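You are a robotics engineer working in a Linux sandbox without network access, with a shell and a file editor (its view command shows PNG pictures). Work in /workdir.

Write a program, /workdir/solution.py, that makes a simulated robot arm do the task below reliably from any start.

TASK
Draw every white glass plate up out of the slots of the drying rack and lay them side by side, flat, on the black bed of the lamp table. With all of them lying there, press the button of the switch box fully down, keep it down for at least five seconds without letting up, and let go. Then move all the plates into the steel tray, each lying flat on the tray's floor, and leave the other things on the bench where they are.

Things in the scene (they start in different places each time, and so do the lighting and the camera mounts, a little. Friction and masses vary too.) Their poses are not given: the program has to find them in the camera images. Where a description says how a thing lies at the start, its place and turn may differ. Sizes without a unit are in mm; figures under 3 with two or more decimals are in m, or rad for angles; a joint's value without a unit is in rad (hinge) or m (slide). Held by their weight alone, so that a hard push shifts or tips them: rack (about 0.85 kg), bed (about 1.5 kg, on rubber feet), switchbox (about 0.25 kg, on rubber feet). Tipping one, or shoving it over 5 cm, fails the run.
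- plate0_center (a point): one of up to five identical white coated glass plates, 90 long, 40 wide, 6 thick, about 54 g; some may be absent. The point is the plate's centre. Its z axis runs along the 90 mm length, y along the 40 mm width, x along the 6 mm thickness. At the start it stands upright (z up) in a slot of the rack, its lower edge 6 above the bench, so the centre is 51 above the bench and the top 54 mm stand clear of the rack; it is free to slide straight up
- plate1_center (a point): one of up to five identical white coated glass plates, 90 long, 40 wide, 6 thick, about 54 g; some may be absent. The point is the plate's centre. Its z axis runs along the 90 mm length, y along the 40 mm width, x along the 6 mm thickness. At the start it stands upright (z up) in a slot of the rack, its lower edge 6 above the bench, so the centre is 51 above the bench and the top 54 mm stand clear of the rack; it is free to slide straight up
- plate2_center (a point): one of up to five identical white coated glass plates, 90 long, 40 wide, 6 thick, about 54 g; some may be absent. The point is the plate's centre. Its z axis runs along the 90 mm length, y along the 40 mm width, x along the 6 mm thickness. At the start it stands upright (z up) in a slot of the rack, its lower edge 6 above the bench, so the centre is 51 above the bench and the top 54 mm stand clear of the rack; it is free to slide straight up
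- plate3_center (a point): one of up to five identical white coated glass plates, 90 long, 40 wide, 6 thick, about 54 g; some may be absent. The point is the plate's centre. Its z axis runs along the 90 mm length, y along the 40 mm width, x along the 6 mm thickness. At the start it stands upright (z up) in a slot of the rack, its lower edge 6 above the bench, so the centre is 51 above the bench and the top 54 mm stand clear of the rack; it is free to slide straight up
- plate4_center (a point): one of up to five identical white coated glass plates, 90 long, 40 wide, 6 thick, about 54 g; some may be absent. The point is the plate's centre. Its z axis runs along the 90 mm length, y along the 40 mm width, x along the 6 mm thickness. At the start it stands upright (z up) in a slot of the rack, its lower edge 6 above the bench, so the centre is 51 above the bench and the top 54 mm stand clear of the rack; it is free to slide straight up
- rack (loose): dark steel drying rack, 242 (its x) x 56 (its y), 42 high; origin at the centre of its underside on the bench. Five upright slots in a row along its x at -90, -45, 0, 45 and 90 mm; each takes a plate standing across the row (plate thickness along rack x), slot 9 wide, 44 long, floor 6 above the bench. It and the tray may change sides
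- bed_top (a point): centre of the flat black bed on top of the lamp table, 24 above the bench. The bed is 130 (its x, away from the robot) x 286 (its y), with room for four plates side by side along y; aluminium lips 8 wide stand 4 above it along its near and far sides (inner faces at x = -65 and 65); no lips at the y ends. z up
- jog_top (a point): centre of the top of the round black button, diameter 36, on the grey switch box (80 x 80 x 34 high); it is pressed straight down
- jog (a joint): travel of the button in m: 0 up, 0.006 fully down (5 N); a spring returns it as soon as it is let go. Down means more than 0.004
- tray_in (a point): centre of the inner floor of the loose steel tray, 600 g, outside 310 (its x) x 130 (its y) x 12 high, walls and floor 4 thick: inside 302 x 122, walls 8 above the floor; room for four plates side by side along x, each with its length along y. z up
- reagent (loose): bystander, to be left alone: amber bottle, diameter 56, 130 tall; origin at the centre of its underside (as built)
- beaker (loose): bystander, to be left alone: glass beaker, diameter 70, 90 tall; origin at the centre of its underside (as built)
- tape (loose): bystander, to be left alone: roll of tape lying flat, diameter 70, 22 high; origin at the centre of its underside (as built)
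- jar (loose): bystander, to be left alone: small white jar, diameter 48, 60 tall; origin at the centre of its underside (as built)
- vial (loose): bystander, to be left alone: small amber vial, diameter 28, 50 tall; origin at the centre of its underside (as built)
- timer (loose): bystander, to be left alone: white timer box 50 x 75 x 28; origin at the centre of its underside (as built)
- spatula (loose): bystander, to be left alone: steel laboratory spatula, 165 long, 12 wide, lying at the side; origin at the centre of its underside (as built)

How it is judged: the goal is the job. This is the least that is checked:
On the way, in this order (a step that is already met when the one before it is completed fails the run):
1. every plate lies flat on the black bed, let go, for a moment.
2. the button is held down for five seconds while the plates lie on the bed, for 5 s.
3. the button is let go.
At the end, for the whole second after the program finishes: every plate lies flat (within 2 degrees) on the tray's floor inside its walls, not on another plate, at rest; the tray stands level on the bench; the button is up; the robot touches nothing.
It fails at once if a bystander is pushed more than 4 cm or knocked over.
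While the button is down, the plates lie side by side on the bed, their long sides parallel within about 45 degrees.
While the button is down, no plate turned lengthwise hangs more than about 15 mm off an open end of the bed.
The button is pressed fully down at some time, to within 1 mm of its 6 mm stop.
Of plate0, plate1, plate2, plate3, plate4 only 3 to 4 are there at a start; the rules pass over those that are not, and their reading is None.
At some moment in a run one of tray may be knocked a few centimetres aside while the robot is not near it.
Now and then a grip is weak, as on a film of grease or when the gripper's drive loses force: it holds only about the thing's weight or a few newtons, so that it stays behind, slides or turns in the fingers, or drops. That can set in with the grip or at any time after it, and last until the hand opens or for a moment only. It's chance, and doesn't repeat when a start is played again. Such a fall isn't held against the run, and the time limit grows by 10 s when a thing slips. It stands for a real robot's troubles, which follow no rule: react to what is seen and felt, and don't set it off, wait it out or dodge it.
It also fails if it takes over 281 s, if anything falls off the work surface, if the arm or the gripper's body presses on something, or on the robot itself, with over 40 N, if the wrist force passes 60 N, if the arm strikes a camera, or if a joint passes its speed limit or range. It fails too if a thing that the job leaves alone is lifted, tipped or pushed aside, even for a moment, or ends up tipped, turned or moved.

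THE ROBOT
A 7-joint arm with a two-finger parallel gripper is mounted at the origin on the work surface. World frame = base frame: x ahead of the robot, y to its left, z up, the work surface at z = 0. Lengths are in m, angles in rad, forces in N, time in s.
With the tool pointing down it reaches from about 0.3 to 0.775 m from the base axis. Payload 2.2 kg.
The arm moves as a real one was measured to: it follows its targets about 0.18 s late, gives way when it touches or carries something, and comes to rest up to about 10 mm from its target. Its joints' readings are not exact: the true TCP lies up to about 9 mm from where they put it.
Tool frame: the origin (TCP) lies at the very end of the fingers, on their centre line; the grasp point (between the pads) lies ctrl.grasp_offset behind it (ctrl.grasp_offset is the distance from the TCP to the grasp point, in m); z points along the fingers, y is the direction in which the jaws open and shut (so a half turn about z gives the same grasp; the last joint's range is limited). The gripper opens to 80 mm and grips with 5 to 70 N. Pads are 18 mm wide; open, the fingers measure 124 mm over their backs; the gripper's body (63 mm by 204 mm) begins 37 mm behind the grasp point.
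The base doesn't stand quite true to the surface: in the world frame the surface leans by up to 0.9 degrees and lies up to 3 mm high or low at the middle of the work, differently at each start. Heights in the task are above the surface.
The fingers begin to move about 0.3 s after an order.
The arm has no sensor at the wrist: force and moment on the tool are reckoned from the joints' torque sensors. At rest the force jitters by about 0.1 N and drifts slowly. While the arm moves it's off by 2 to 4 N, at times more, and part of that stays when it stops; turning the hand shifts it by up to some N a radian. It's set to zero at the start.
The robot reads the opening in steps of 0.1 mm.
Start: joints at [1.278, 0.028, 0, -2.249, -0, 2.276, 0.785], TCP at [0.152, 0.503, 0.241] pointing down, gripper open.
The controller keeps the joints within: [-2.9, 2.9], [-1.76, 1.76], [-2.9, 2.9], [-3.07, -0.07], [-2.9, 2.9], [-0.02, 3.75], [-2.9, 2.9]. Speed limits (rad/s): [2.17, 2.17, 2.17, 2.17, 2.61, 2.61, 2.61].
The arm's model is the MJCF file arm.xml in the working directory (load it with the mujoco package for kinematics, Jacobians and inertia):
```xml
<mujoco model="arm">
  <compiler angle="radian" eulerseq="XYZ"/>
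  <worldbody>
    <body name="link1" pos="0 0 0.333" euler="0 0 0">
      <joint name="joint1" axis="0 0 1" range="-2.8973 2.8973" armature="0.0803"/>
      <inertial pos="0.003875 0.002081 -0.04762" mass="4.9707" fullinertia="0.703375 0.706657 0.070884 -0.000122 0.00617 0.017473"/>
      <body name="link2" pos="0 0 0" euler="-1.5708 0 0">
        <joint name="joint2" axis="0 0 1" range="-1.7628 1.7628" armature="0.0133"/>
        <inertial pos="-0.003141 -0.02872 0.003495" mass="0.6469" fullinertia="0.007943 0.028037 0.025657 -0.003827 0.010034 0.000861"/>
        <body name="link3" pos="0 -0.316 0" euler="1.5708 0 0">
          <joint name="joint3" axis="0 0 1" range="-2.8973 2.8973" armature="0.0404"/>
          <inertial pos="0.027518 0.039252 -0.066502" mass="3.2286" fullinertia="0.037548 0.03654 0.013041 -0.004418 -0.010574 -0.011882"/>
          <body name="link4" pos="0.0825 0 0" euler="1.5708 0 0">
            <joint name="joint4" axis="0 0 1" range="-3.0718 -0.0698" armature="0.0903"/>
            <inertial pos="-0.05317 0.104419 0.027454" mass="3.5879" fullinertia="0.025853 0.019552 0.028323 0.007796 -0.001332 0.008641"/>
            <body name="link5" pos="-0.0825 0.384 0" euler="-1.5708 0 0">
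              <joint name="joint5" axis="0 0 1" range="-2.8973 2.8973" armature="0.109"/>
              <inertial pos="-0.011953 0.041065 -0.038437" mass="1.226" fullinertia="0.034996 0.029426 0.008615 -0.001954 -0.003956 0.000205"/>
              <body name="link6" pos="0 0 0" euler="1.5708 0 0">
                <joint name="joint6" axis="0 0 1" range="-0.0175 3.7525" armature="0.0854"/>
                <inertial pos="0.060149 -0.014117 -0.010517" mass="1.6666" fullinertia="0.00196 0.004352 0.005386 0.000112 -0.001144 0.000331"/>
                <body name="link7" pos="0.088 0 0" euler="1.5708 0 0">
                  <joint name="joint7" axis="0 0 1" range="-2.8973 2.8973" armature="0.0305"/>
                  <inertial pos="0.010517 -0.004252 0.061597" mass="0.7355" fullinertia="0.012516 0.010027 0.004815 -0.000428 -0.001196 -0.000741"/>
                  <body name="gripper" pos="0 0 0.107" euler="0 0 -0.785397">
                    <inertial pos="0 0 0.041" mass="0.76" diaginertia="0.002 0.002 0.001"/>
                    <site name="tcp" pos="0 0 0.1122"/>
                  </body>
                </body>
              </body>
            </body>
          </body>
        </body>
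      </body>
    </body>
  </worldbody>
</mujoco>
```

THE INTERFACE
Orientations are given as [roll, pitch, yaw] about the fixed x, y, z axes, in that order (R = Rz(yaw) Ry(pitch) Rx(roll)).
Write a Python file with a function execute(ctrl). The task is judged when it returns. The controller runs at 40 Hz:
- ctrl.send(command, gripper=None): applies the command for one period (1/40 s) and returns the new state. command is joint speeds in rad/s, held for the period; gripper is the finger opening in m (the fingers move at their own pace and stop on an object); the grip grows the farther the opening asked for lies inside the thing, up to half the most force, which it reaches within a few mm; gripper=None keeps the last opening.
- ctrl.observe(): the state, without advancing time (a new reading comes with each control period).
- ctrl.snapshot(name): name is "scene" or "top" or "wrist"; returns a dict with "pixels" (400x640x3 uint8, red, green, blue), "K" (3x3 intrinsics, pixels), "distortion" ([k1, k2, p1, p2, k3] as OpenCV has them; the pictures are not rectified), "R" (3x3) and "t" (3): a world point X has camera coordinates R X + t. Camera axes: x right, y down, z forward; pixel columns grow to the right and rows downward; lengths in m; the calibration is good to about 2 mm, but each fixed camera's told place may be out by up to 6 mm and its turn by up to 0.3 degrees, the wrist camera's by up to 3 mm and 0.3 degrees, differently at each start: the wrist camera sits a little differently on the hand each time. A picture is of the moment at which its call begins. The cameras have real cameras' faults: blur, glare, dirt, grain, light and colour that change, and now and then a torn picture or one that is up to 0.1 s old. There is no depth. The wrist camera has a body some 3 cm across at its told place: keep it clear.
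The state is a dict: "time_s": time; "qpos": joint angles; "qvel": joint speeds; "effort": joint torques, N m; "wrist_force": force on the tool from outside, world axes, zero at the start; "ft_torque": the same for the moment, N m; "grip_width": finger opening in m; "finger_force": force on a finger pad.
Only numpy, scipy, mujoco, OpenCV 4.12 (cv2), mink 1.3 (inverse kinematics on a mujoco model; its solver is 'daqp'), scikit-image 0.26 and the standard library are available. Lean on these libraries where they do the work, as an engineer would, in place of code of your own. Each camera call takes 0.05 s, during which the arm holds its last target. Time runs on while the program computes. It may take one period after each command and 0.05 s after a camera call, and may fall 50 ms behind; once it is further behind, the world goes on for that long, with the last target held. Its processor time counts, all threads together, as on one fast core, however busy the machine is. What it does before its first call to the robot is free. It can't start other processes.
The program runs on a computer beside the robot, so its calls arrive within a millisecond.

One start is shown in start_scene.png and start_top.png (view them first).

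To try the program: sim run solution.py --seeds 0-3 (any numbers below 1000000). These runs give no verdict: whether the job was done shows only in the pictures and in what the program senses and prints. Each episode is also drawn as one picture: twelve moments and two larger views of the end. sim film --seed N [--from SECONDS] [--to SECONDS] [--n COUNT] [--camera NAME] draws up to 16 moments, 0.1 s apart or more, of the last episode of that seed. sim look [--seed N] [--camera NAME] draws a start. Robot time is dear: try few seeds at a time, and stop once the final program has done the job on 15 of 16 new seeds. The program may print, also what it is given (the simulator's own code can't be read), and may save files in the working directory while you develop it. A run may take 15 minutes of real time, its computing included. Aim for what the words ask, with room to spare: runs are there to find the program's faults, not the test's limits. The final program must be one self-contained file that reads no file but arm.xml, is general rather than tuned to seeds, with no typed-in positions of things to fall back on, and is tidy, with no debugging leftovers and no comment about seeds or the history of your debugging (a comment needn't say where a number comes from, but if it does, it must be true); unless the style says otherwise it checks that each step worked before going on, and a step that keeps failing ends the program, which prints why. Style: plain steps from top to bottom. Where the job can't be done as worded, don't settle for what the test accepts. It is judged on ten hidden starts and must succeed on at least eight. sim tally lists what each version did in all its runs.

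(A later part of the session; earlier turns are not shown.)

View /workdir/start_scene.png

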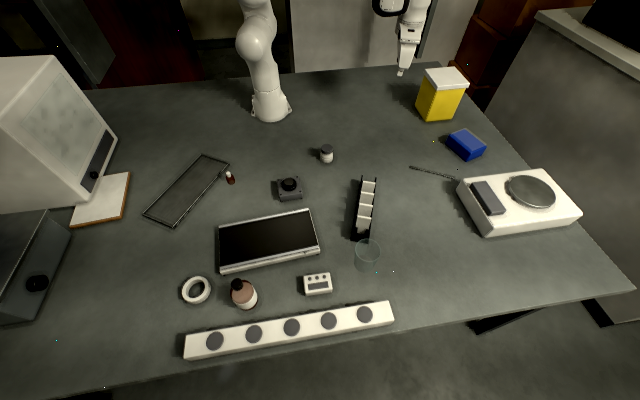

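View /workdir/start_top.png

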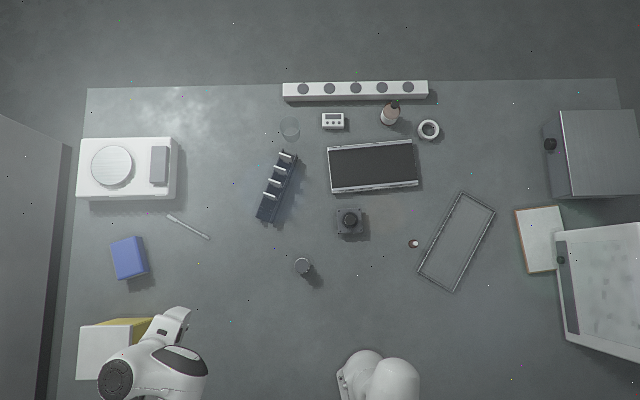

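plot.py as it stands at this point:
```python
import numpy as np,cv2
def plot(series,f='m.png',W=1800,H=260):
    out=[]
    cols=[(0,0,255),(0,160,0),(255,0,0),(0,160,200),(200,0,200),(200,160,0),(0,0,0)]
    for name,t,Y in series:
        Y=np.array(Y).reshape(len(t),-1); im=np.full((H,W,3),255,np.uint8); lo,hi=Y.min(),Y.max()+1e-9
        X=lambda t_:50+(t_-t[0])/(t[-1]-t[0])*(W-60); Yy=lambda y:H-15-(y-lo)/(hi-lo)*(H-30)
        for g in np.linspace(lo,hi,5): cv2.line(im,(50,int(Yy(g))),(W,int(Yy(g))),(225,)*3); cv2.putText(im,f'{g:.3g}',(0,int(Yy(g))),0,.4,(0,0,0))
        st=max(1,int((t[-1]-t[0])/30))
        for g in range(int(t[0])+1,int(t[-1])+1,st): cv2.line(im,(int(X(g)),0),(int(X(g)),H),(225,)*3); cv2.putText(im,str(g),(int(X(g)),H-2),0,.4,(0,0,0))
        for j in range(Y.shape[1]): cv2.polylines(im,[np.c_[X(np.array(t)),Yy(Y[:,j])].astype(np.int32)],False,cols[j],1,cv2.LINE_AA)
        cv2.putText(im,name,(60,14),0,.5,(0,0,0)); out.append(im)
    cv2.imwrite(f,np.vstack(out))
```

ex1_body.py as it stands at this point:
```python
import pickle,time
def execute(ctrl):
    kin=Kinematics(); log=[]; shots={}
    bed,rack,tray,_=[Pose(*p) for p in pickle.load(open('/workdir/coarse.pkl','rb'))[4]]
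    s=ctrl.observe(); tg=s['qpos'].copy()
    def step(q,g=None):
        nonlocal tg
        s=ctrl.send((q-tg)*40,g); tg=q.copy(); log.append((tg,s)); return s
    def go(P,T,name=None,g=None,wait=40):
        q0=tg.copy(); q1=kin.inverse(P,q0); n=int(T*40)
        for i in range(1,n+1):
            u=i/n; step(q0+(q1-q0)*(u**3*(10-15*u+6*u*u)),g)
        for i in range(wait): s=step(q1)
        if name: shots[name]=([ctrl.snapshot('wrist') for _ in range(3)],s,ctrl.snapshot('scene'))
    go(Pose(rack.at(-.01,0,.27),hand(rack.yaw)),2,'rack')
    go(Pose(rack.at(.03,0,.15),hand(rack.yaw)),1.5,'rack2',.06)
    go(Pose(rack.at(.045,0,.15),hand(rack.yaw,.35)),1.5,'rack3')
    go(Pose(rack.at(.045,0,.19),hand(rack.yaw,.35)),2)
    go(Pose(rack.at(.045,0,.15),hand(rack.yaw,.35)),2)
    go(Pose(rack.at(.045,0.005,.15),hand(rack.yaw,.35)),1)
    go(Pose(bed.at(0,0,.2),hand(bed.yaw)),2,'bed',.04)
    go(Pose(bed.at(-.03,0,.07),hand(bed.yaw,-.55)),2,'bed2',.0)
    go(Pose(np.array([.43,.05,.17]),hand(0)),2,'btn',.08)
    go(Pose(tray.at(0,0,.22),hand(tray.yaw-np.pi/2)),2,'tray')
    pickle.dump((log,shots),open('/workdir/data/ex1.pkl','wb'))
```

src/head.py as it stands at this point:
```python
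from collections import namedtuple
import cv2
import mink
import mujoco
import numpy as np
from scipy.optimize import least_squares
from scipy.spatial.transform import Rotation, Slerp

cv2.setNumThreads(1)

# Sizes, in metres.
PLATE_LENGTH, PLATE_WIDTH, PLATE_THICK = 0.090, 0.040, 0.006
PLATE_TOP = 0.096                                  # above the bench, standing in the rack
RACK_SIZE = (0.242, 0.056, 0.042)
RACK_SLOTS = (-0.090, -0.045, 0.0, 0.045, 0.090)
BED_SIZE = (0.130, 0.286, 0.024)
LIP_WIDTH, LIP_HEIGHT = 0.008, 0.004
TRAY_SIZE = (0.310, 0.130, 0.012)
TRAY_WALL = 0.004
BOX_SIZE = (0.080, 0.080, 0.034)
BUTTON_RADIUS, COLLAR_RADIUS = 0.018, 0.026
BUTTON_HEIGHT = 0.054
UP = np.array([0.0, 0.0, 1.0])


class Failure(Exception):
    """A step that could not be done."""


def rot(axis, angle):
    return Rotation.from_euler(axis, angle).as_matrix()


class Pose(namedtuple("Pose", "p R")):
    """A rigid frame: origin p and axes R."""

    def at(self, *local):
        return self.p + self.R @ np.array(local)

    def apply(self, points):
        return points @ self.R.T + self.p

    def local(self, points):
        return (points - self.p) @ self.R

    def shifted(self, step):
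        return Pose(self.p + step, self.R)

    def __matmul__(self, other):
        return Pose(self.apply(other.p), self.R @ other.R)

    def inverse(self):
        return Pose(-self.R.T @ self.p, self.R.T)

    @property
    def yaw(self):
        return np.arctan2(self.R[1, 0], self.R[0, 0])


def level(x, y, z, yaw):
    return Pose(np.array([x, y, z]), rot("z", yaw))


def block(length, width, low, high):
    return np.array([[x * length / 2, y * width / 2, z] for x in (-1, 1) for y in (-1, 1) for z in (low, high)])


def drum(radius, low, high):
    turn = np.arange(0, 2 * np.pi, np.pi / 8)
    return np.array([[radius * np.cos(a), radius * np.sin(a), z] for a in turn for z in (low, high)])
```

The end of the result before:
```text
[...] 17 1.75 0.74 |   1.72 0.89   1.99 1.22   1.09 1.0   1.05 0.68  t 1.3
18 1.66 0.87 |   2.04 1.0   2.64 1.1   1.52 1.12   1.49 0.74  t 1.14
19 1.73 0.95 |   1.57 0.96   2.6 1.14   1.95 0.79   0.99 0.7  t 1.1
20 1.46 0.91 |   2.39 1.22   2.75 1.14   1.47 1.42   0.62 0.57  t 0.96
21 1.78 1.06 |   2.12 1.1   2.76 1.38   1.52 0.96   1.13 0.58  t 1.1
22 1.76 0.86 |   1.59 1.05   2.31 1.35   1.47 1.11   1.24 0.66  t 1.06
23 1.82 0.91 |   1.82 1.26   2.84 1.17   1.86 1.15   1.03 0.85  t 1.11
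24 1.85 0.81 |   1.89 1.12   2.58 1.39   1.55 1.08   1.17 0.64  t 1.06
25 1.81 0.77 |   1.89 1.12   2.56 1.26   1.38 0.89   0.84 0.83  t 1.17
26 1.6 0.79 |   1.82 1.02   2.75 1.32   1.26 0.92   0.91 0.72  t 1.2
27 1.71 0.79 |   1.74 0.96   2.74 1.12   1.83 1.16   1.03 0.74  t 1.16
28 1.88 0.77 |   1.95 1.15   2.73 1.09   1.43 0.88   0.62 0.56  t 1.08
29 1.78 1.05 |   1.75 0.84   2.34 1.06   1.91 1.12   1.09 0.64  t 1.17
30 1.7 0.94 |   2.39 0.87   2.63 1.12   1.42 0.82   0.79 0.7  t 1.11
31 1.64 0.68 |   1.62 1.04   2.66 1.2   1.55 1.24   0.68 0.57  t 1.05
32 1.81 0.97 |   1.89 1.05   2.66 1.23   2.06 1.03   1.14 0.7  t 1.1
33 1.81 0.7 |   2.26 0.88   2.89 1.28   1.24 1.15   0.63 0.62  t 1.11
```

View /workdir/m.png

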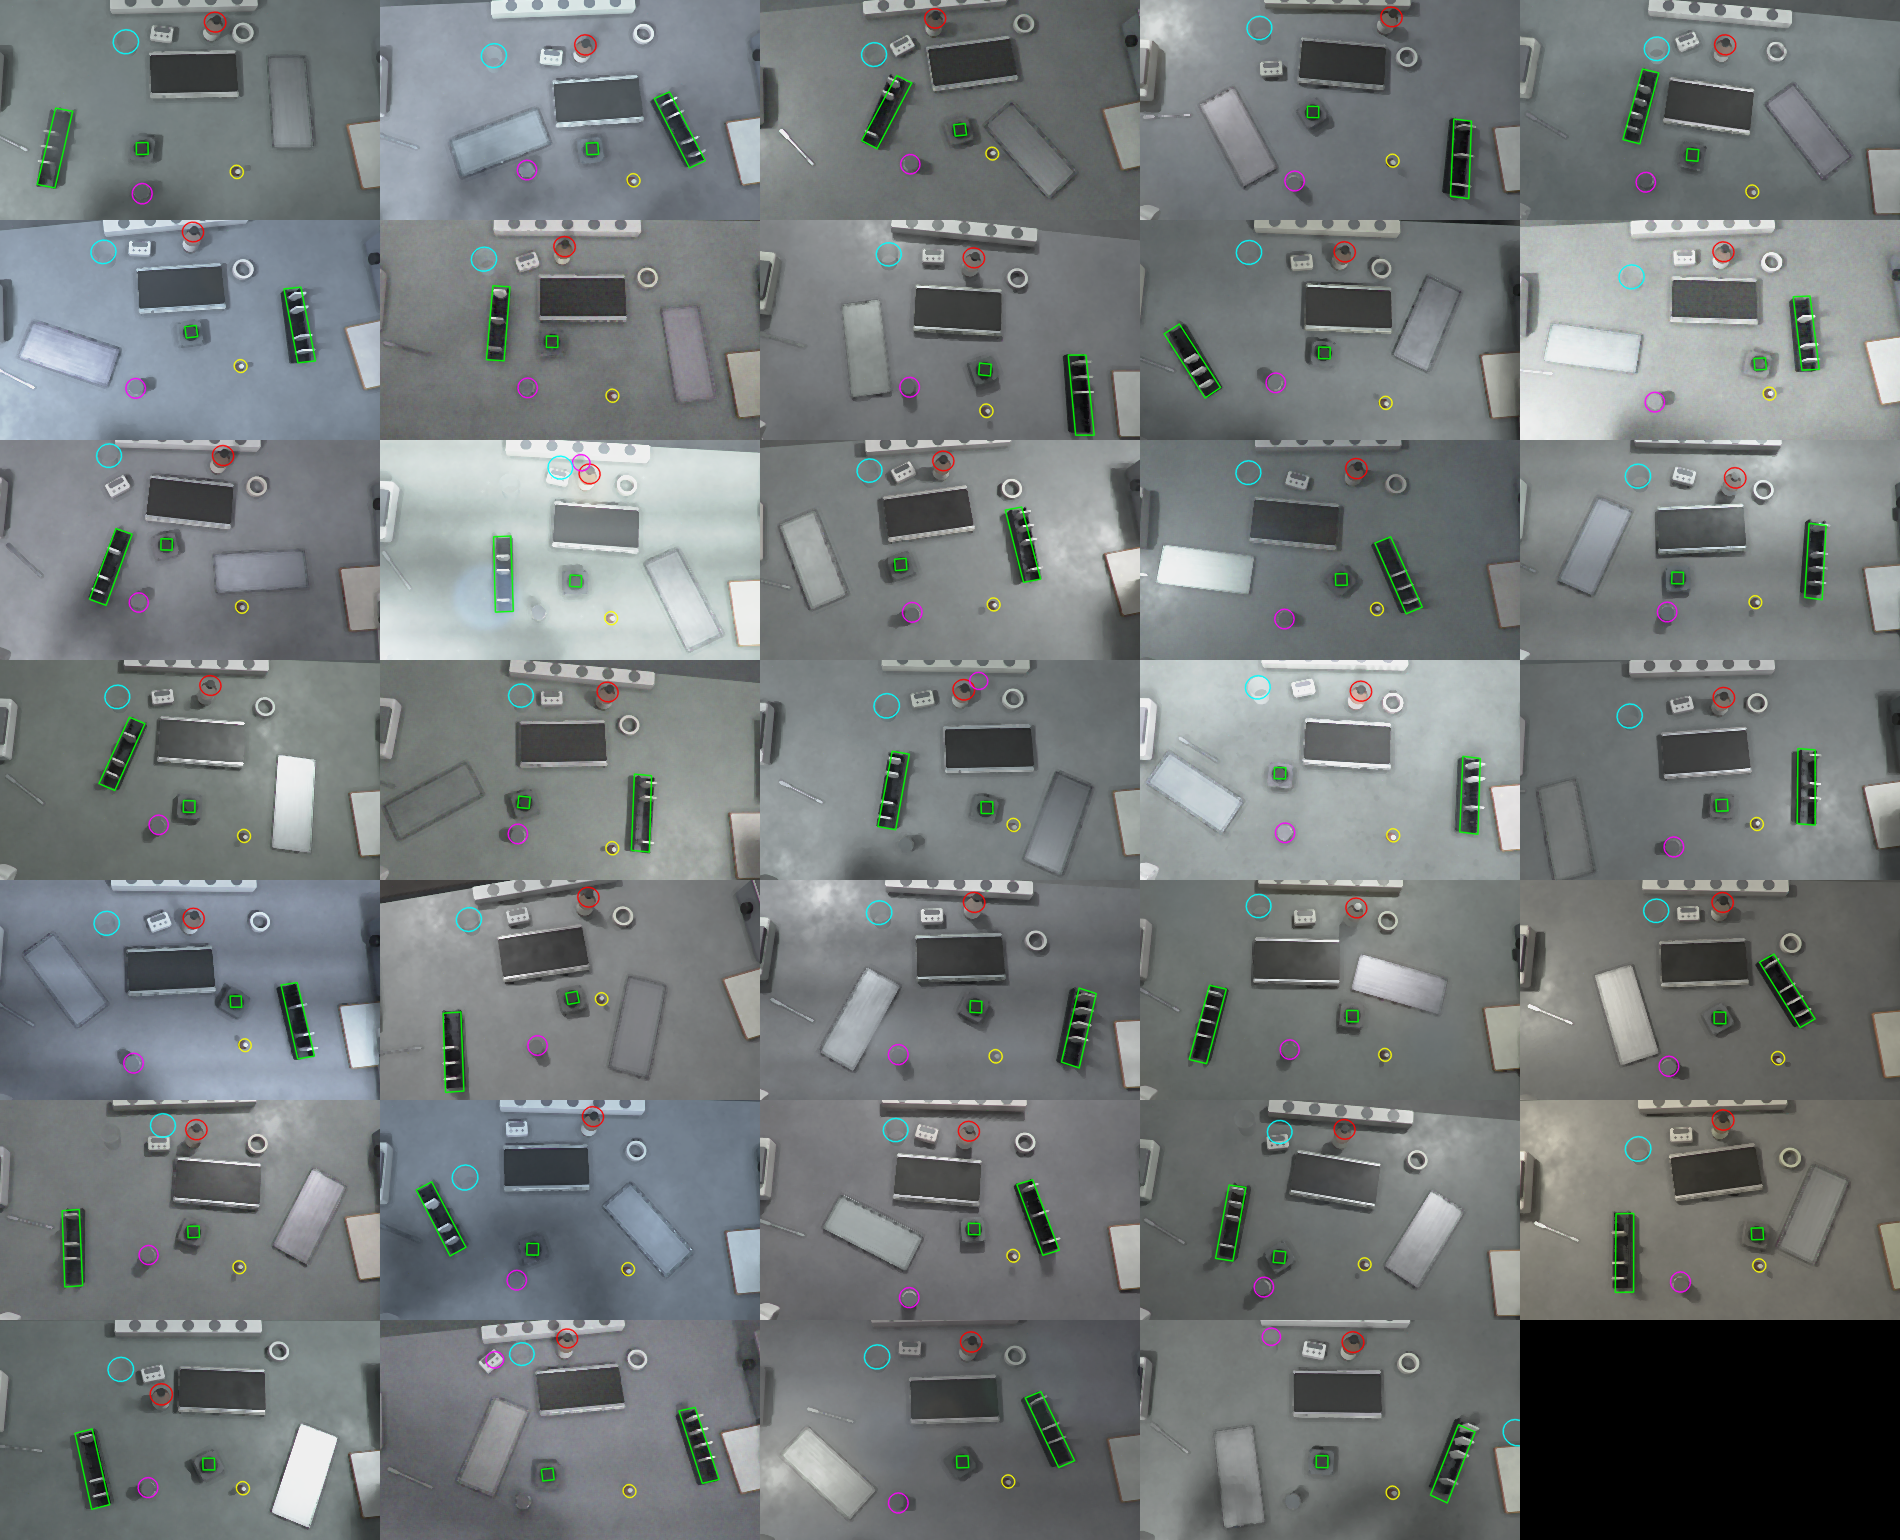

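```bash
cd /workdir; cat > src/arm.py <<'E'
TICK = 1 / 40
PAD_HALF = 0.0087                                  # half the width of a finger pad


def stance(point, azimuth, tilt=0.0):
    """Where the hand is: the TCP, the side its camera is on, and how far it leans to that side."""
    return np.array([*point, azimuth, tilt])


def tool_pose(at):
    return Pose(at[:3], rot("z", at[3]) @ np.diag([1.0, -1.0, -1.0]) @ rot("y", -at[4]))


def outward(point, yaw):
    """Of the two azimuths along a line, the one that points away from the robot."""
    bearing = np.arctan2(point[1], point[0])
    return bearing + (yaw - bearing + np.pi / 2) % np.pi - np.pi / 2


def route(start, goal, shares):
    """Stances between two stances, swinging round the base."""
    ends = np.array([[np.hypot(*s[:2]), np.arctan2(s[1], s[0]), *s[2:]] for s in (start, goal)])
    path = ends[0] + np.outer(shares, ends[1] - ends[0])
    path[:, :2] = path[:, :1] * np.c_[np.cos(path[:, 1]), np.sin(path[:, 1])]
    return path


def ease(seconds):
    u = np.linspace(0, 1, round(seconds / TICK) + 1)[1:]
    return u ** 3 * (10 - 15 * u + 6 * u * u)


class Arm:
    """Moves the hand accurately by offsetting the targets of the arm's own soft, lagging servo."""

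    # The servo as identified from a recorded motion: springs and dampers at the joints and at the
    # flange, dry friction in the joints, and a delay.
    JOINT_SPRING = np.diag([40.0, 30, 50, 25, 35, 25, 10])
    JOINT_DAMPER = np.diag([5.0, 7.5, 6.2, 6.2, 3.8, 2.5, 1.2])
    FLANGE_SPRING = np.diag([400.0] * 3 + [15.0] * 3)
    FLANGE_DAMPER = np.diag([36.0] * 3 + [2.2] * 3)
    FRICTION = np.array([0.8, 1.0, 0.75, 1.15, 1.0, 0.5, 0.54])
    DELAY = 3

    def __init__(self, ctrl):
        self.ctrl = ctrl
        self.model = mujoco.MjModel.from_xml_path("arm.xml")
        self.bounds = self.model.jnt_range.T + [[0.03], [-0.03]]
        self.model.jnt_range[:] += [0.12, -0.12]
        self.data = mujoco.MjData(self.model)
        self.config = mink.Configuration(self.model)
        self.limits = [mink.ConfigurationLimit(self.model)]
        self.tool = mink.FrameTask("tcp", "site", position_cost=1.0, orientation_cost=0.3, lm_damping=0.05)
        self.elbow = mink.PostureTask(self.model, cost=[0, 0, 1e-3, 0, 0, 0, 0])
        self.elbow.set_target(np.zeros(7))
        self.state = ctrl.observe()
        self.target = self.state["qpos"].copy()
        self.wanted = deque([self.target] * (self.DELAY + 2), self.DELAY + 2)
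        self.trims = deque([np.zeros(7)], 16)
        self.forces = deque([np.zeros(3)] * 4, 4)
        self.at = stance(self.pose.p, self.pose.yaw)
        self.opening = 0.08
        self.mount_error = np.zeros(3)             # of the wrist camera, in tool axes
        self.last_held = None                      # where the fingers last had a plate

    @property
    def pose(self):
        self.data.qpos[:] = self.state["qpos"]
        mujoco.mj_kinematics(self.model, self.data)
        return Pose(self.data.site_xpos[0].copy(), self.data.site_xmat[0].reshape(3, 3).copy())

    @property
    def force(self):
        return np.mean(self.forces, 0)

    @property
    def holding(self):
        return self.opening < PLATE_WIDTH and abs(self.state["grip_width"] - PLATE_WIDTH) < 0.003

    def solve(self, at, rounds=6):
        """Joint angles for a stance, near the present ones; None if it is out of reach."""
        pose = tool_pose(at)
        self.config.update(self.wanted[-1])
        self.tool.set_target(mink.SE3.from_rotation_and_translation(mink.SO3.from_matrix(pose.R), pose.p))
        for _ in range(rounds):
            step = mink.solve_ik(self.config, [self.tool, self.elbow], 1.0, "daqp", 1e-4, limits=self.limits)
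            self.config.integrate_inplace(step, 1.0)
            miss = np.linalg.norm(self.tool.compute_error(self.config))
            if miss < 5e-5:
                break
        return self.config.q.copy() if miss < 3e-3 else None

    def send(self, target):
        speed = np.clip((np.clip(target, *self.bounds) - self.target) / TICK, -1.9, 1.9)
        self.target = self.target + speed * TICK
        self.state = self.ctrl.send(speed, gripper=self.opening)
        self.forces.append(self.state["wrist_force"])
        if self.holding:
            self.last_held = self.pose.p

    def step(self, at):
        """One control period towards a stance."""
        q = self.wanted[-1] if np.array_equal(at, self.at) else self.solve(at)
        if q is None:
            raise Failure(f"the hand cannot reach {np.round(at[:3], 3)}")
        self.at = at
        self.wanted.append(q)
        speed = (q - self.wanted[-2]) / TICK
        acceleration = (q - 2 * self.wanted[-2] + self.wanted[-3]) / TICK ** 2
        error = self.wanted[1] - self.state["qpos"]
        speed_error = (self.wanted[1] - self.wanted[0]) / TICK - self.state["qvel"]
        self.trims.append(np.clip(self.trims[-1] + 5 * TICK * error, -0.08, 0.08))

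        self.data.qpos[:] = q
        mujoco.mj_forward(self.model, self.data)
        jacobian, torque = np.zeros((6, 7)), np.zeros(7)
        mujoco.mj_jacBody(self.model, self.data, jacobian[:3], jacobian[3:], self.model.body("gripper").id)
        mujoco.mj_mulM(self.model, self.data, torque, np.clip(acceleration, -4, 4))
        torque += (jacobian.T @ self.FLANGE_DAMPER @ jacobian + self.JOINT_DAMPER) @ speed
        torque += 0.7 * self.FRICTION * np.tanh((speed + 6 * error) / 0.01)
        lead = np.linalg.solve(jacobian.T @ self.FLANGE_SPRING @ jacobian + self.JOINT_SPRING, torque)
        self.send(q + lead + self.trims[-1] + 0.8 * error + 0.06 * speed_error)

    def wait(self, seconds):
        for _ in range(round(seconds / TICK)):
            self.step(self.at)

    def settle(self, tolerance=0.0006):
        for _ in range(40):
            self.step(self.at)
            if np.linalg.norm(self.pose.p - self.at[:3]) < tolerance and np.abs(self.state["qvel"]).max() < 0.015:
                break

    def relax(self):
        """Stop pushing: take the present place as the wanted one."""
        self.at = stance(self.pose.p, *self.at[3:])
        self.wanted.extend([self.solve(self.at, 20)] * self.wanted.maxlen)
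        self.trims.append(self.trims[0])

    def follow(self, path, limit):
        """Follow the stances; stop and return False if the force changes by more than the limit."""
        before = self.force
        for at in path:
            self.step(at)
            if np.linalg.norm(self.force - before) > limit:
                self.relax()
                return False
        return True

    def move(self, goal, speed=0.25):
        way = np.linalg.norm(goal[:3] - self.at[:3])
        turn = np.abs(goal[3:] - self.at[3:]).max()
        seconds = max(0.35 + way / speed, 0.4 + turn / 0.8, 2.8 * np.sqrt(way))
        if not self.follow(route(self.at, goal, ease(seconds)), limit=22):
            raise Failure(f"the hand ran into something at {np.round(self.pose.p, 3)}")

    def rise(self, height, speed=0.25):
        if height > self.at[2] + 0.001:
            self.move(stance((*self.at[:2], height), *self.at[3:]), speed)

    def touch_down(self, depth, force=5.0, speed=0.018):
        """Sink until pushed back with the force; False if nothing is met within the depth."""
        start, lowered, pushes = self.at, 0.0, []
        while lowered < depth + 0.008:
            lowered += TICK * speed * min(1, (len(pushes) + 1) / 6)
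            self.step(start - [0, 0, lowered, 0, 0])
            pushes.append(self.force[2])
            if pushes[-1] - np.median(pushes[:12]) > force:
                return True
        return False

    def grip(self, opening):
        """Open or close the fingers and wait until they have stopped."""
        self.opening = opening
        self.wait(0.4)
        for _ in range(40):
            before = self.state["grip_width"]
            self.wait(0.1)
            if abs(self.state["grip_width"] - before) < 0.0003:
                break

    def look(self, camera="wrist"):
        self.settle(0.002)
        self.wait(0.1)
        view = View([self.ctrl.snapshot(camera) for _ in range(3)])
        self.state = self.ctrl.observe()
        if camera == "wrist":
            tool = self.pose
            view.t = view.t + view.R @ tool.R @ self.mount_error
            for side in (-1, 1):
                across = side * (self.state["grip_width"] / 2 + 0.03)
                view.blank(tool.shifted(tool.R[:, 1] * across).apply(block(0.02, 0.06, -0.04, 0)), 3)
        return view
E
cat > ex2_body.py <<'E'
import pickle
def pads(h):
    return edges(*[side for s in (-1,1) for side in (
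        ((0.0087,s*(h+.002),-.0003),(0.0087,s*(h+.009),-.0003),(1,0,0),-1),
        ((-.002,s*h,-.001),(-.007,s*h,-.001),(0,-s,0),-1),
        ((.007,s*h,-.001),(.003,s*h,-.001),(0,-s,0),-1))],spacing=.0007)
def execute(ctrl):
    log=[]; shots={}
    bed,rack,tray,btn=[Pose(*p) for p in pickle.load(open('/workdir/coarse.pkl','rb'))[4]]
    arm=Arm(ctrl); send=arm.send
    def snd(t): send(t); log.append((arm.at.copy(),arm.pose.p,arm.state))
    arm.send=snd
    def look(n):
        v=arm.look(); shots[n]=(v.__dict__,tuple(arm.pose),ctrl.snapshot('scene')); return v
    try:
        v=look('start'); v.clear[3:-3,3:-3]=1; T=arm.pose
        P,sc=match([v],pads(arm.state['grip_width']/2),T,[.008,.006,.006,0,0,0]); arm.mount_error=T.local(P.p); print(arm.mount_error,sc)
        arm.move(stance(bed.at(-.02,0,.25),0))
        for i,(dx,az,z) in enumerate(((-.02,0,.25),(-.02,1.5,.25),(-.02,-1.5,.25),(-.02,0,.17))):
            arm.move(stance(bed.at(dx,0,z),az)); look(f'cal{i}')
        bedf,sc=match([View.__new__(View)] if 0 else [look('bed')],edges(*rectangle(.13,.286,.002,-1)),bed,[.02,.02,.012,0,0,.06]); print('bed',bedf.p,bedf.yaw,sc)
        M=edges(*rectangle(.006,.04,0,1),spacing=.002)
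        P=level(*rack.at(-.09,0,.096),rack.yaw); arm.opening=.06
        for i in range(2):
            arm.move(stance(P.at(-.065,0,.05),P.yaw)); v=look(f'top{i}')
            P,sc=match([v],M,P,[.018,.018,.012,0,0,.1]); print('plate',P.p,P.yaw,sc)
        arm.move(stance(P.at(.005,0,.012),P.yaw)); look('pre')
        arm.move(stance(P.at(.005,0,-.013),P.yaw),.05); arm.settle(); arm.grip(.03); look('grip'); print(arm.state['grip_width'],arm.state['finger_force'],arm.state['time_s'])
        arm.rise(P.p[2]+.035,.04); arm.rise(.2)
        b=np.radians(27); piv=np.array([-.005,0,-.0065]); L=.0835
        def st(phi,xe):
            p=bedf.at(xe-L*np.cos(phi)+.003*np.sin(phi),.03,L*np.sin(phi)+.003*np.cos(phi))
            return stance(p-tool_pose(stance(p,bedf.yaw,-b)).R@piv,bedf.yaw,-b)
        ph=np.pi/2-b; s0=st(ph,.052)
        arm.move(s0+[0,0,.09,0,0]); arm.move(s0+[0,0,.012,0,0]); look('hover'); arm.move(s0,.05); print('arc',arm.state['time_s'])
        for k,(u0,u1) in enumerate(((0,.5),(.5,1))):
            print(arm.follow([st(ph+(.13-ph)*u,.052-.012*u) for u in u0+(u1-u0)*ease(1.5)],15)); look(f'arc{k}')
        print(arm.touch_down(.015,6),arm.pose.p[2]-bedf.p[2],arm.state['time_s']); arm.relax(); look('down'); arm.grip(.05); look('open'); arm.rise(.12)
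        arm.move(stance(bedf.at(-.045,.03,.12),bedf.yaw)); look('after')
        arm.opening=0; arm.move(stance(btn.at(-.065,0,.09),0)); look('btn'); arm.move(stance(btn.at(0,0,.015),0)); look('btn2'); print('btn',arm.state['time_s'])
        print(arm.touch_down(.035,13,.012),arm.pose.p)
        for i in range(40): arm.send(arm.target)
        arm.relax(); arm.rise(.09,.03)
    finally: pickle.dump((log,shots),open('/workdir/data/ex2.pkl','wb'))
E
sed -i 's/^from collections import namedtuple/from collections import deque, namedtuple/' src/head.py
cat src/head.py src/vis.py src/match.py src/arm.py ex2_body.py > ex2.py; sim run ex2.py --seeds 4; cat > t7.py <<'E'
import pickle,cv2,numpy as np
from plot import plot
exec(open('dbg.py').read())
log,sh=pickle.load(open('data/ex2.pkl','rb'))
sheet([cv2.putText(v[0]['rgb'][...,::-1].copy(),n,(5,20),0,.7,(0,255,255),2) for n,v in sh.items() if n not in('start','cal0','cal3','bed')][:15],3,'m2.png')
t=np.array([s['time_s'] for *_,s in log]); A=np.array([l[0][:3] for l in log]); P=np.array([l[1] for l in log])
plot([('err',t[2:],np.clip(1e3*(P[2:]-A[:-2]),-5,5)),('F',t,[s['wrist_force'] for *_,s in log]),('z',t,P[:,2]),('ff',t,[s['finger_force'] for *_,s in log]),('v',t,[s['qvel'] for *_,s in log])])
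E
python3 t7.py
```

View /workdir/m.png

View /workdir/m2.png

```text
seed 4: ran (43.14 s, 0.19 s of it while the program computed)
  peaks (forces smoothed over 0.04 s; joint_speed as a share of its limit): {'wrist_N': 12.23, 'joint_speed': 0.6}
  printed:
    [-0.00209999 -0.00016717  0.00323566] 6.8300333990021835
    bed [0.60316717 0.007233   0.03411893] -0.026022125387498676 9.03047380479876
    plate [0.49254104 0.25649936 0.10738602] -0.12412859619265208 6.863162407608132
    plate [0.49366643 0.25572345 0.09992243] -0.13421141412593318 9.928106699887643
    0.039183 34.999118784908205 20.625
    arc 26.15
    True
    True
    True 0.0014786010940180047 30.975
    btn 38.025
    True [0.41643091 0.05714698 0.05833497]
seed 4 drawn, picture: /workdir/pics/film_39_4.png
1 run
```

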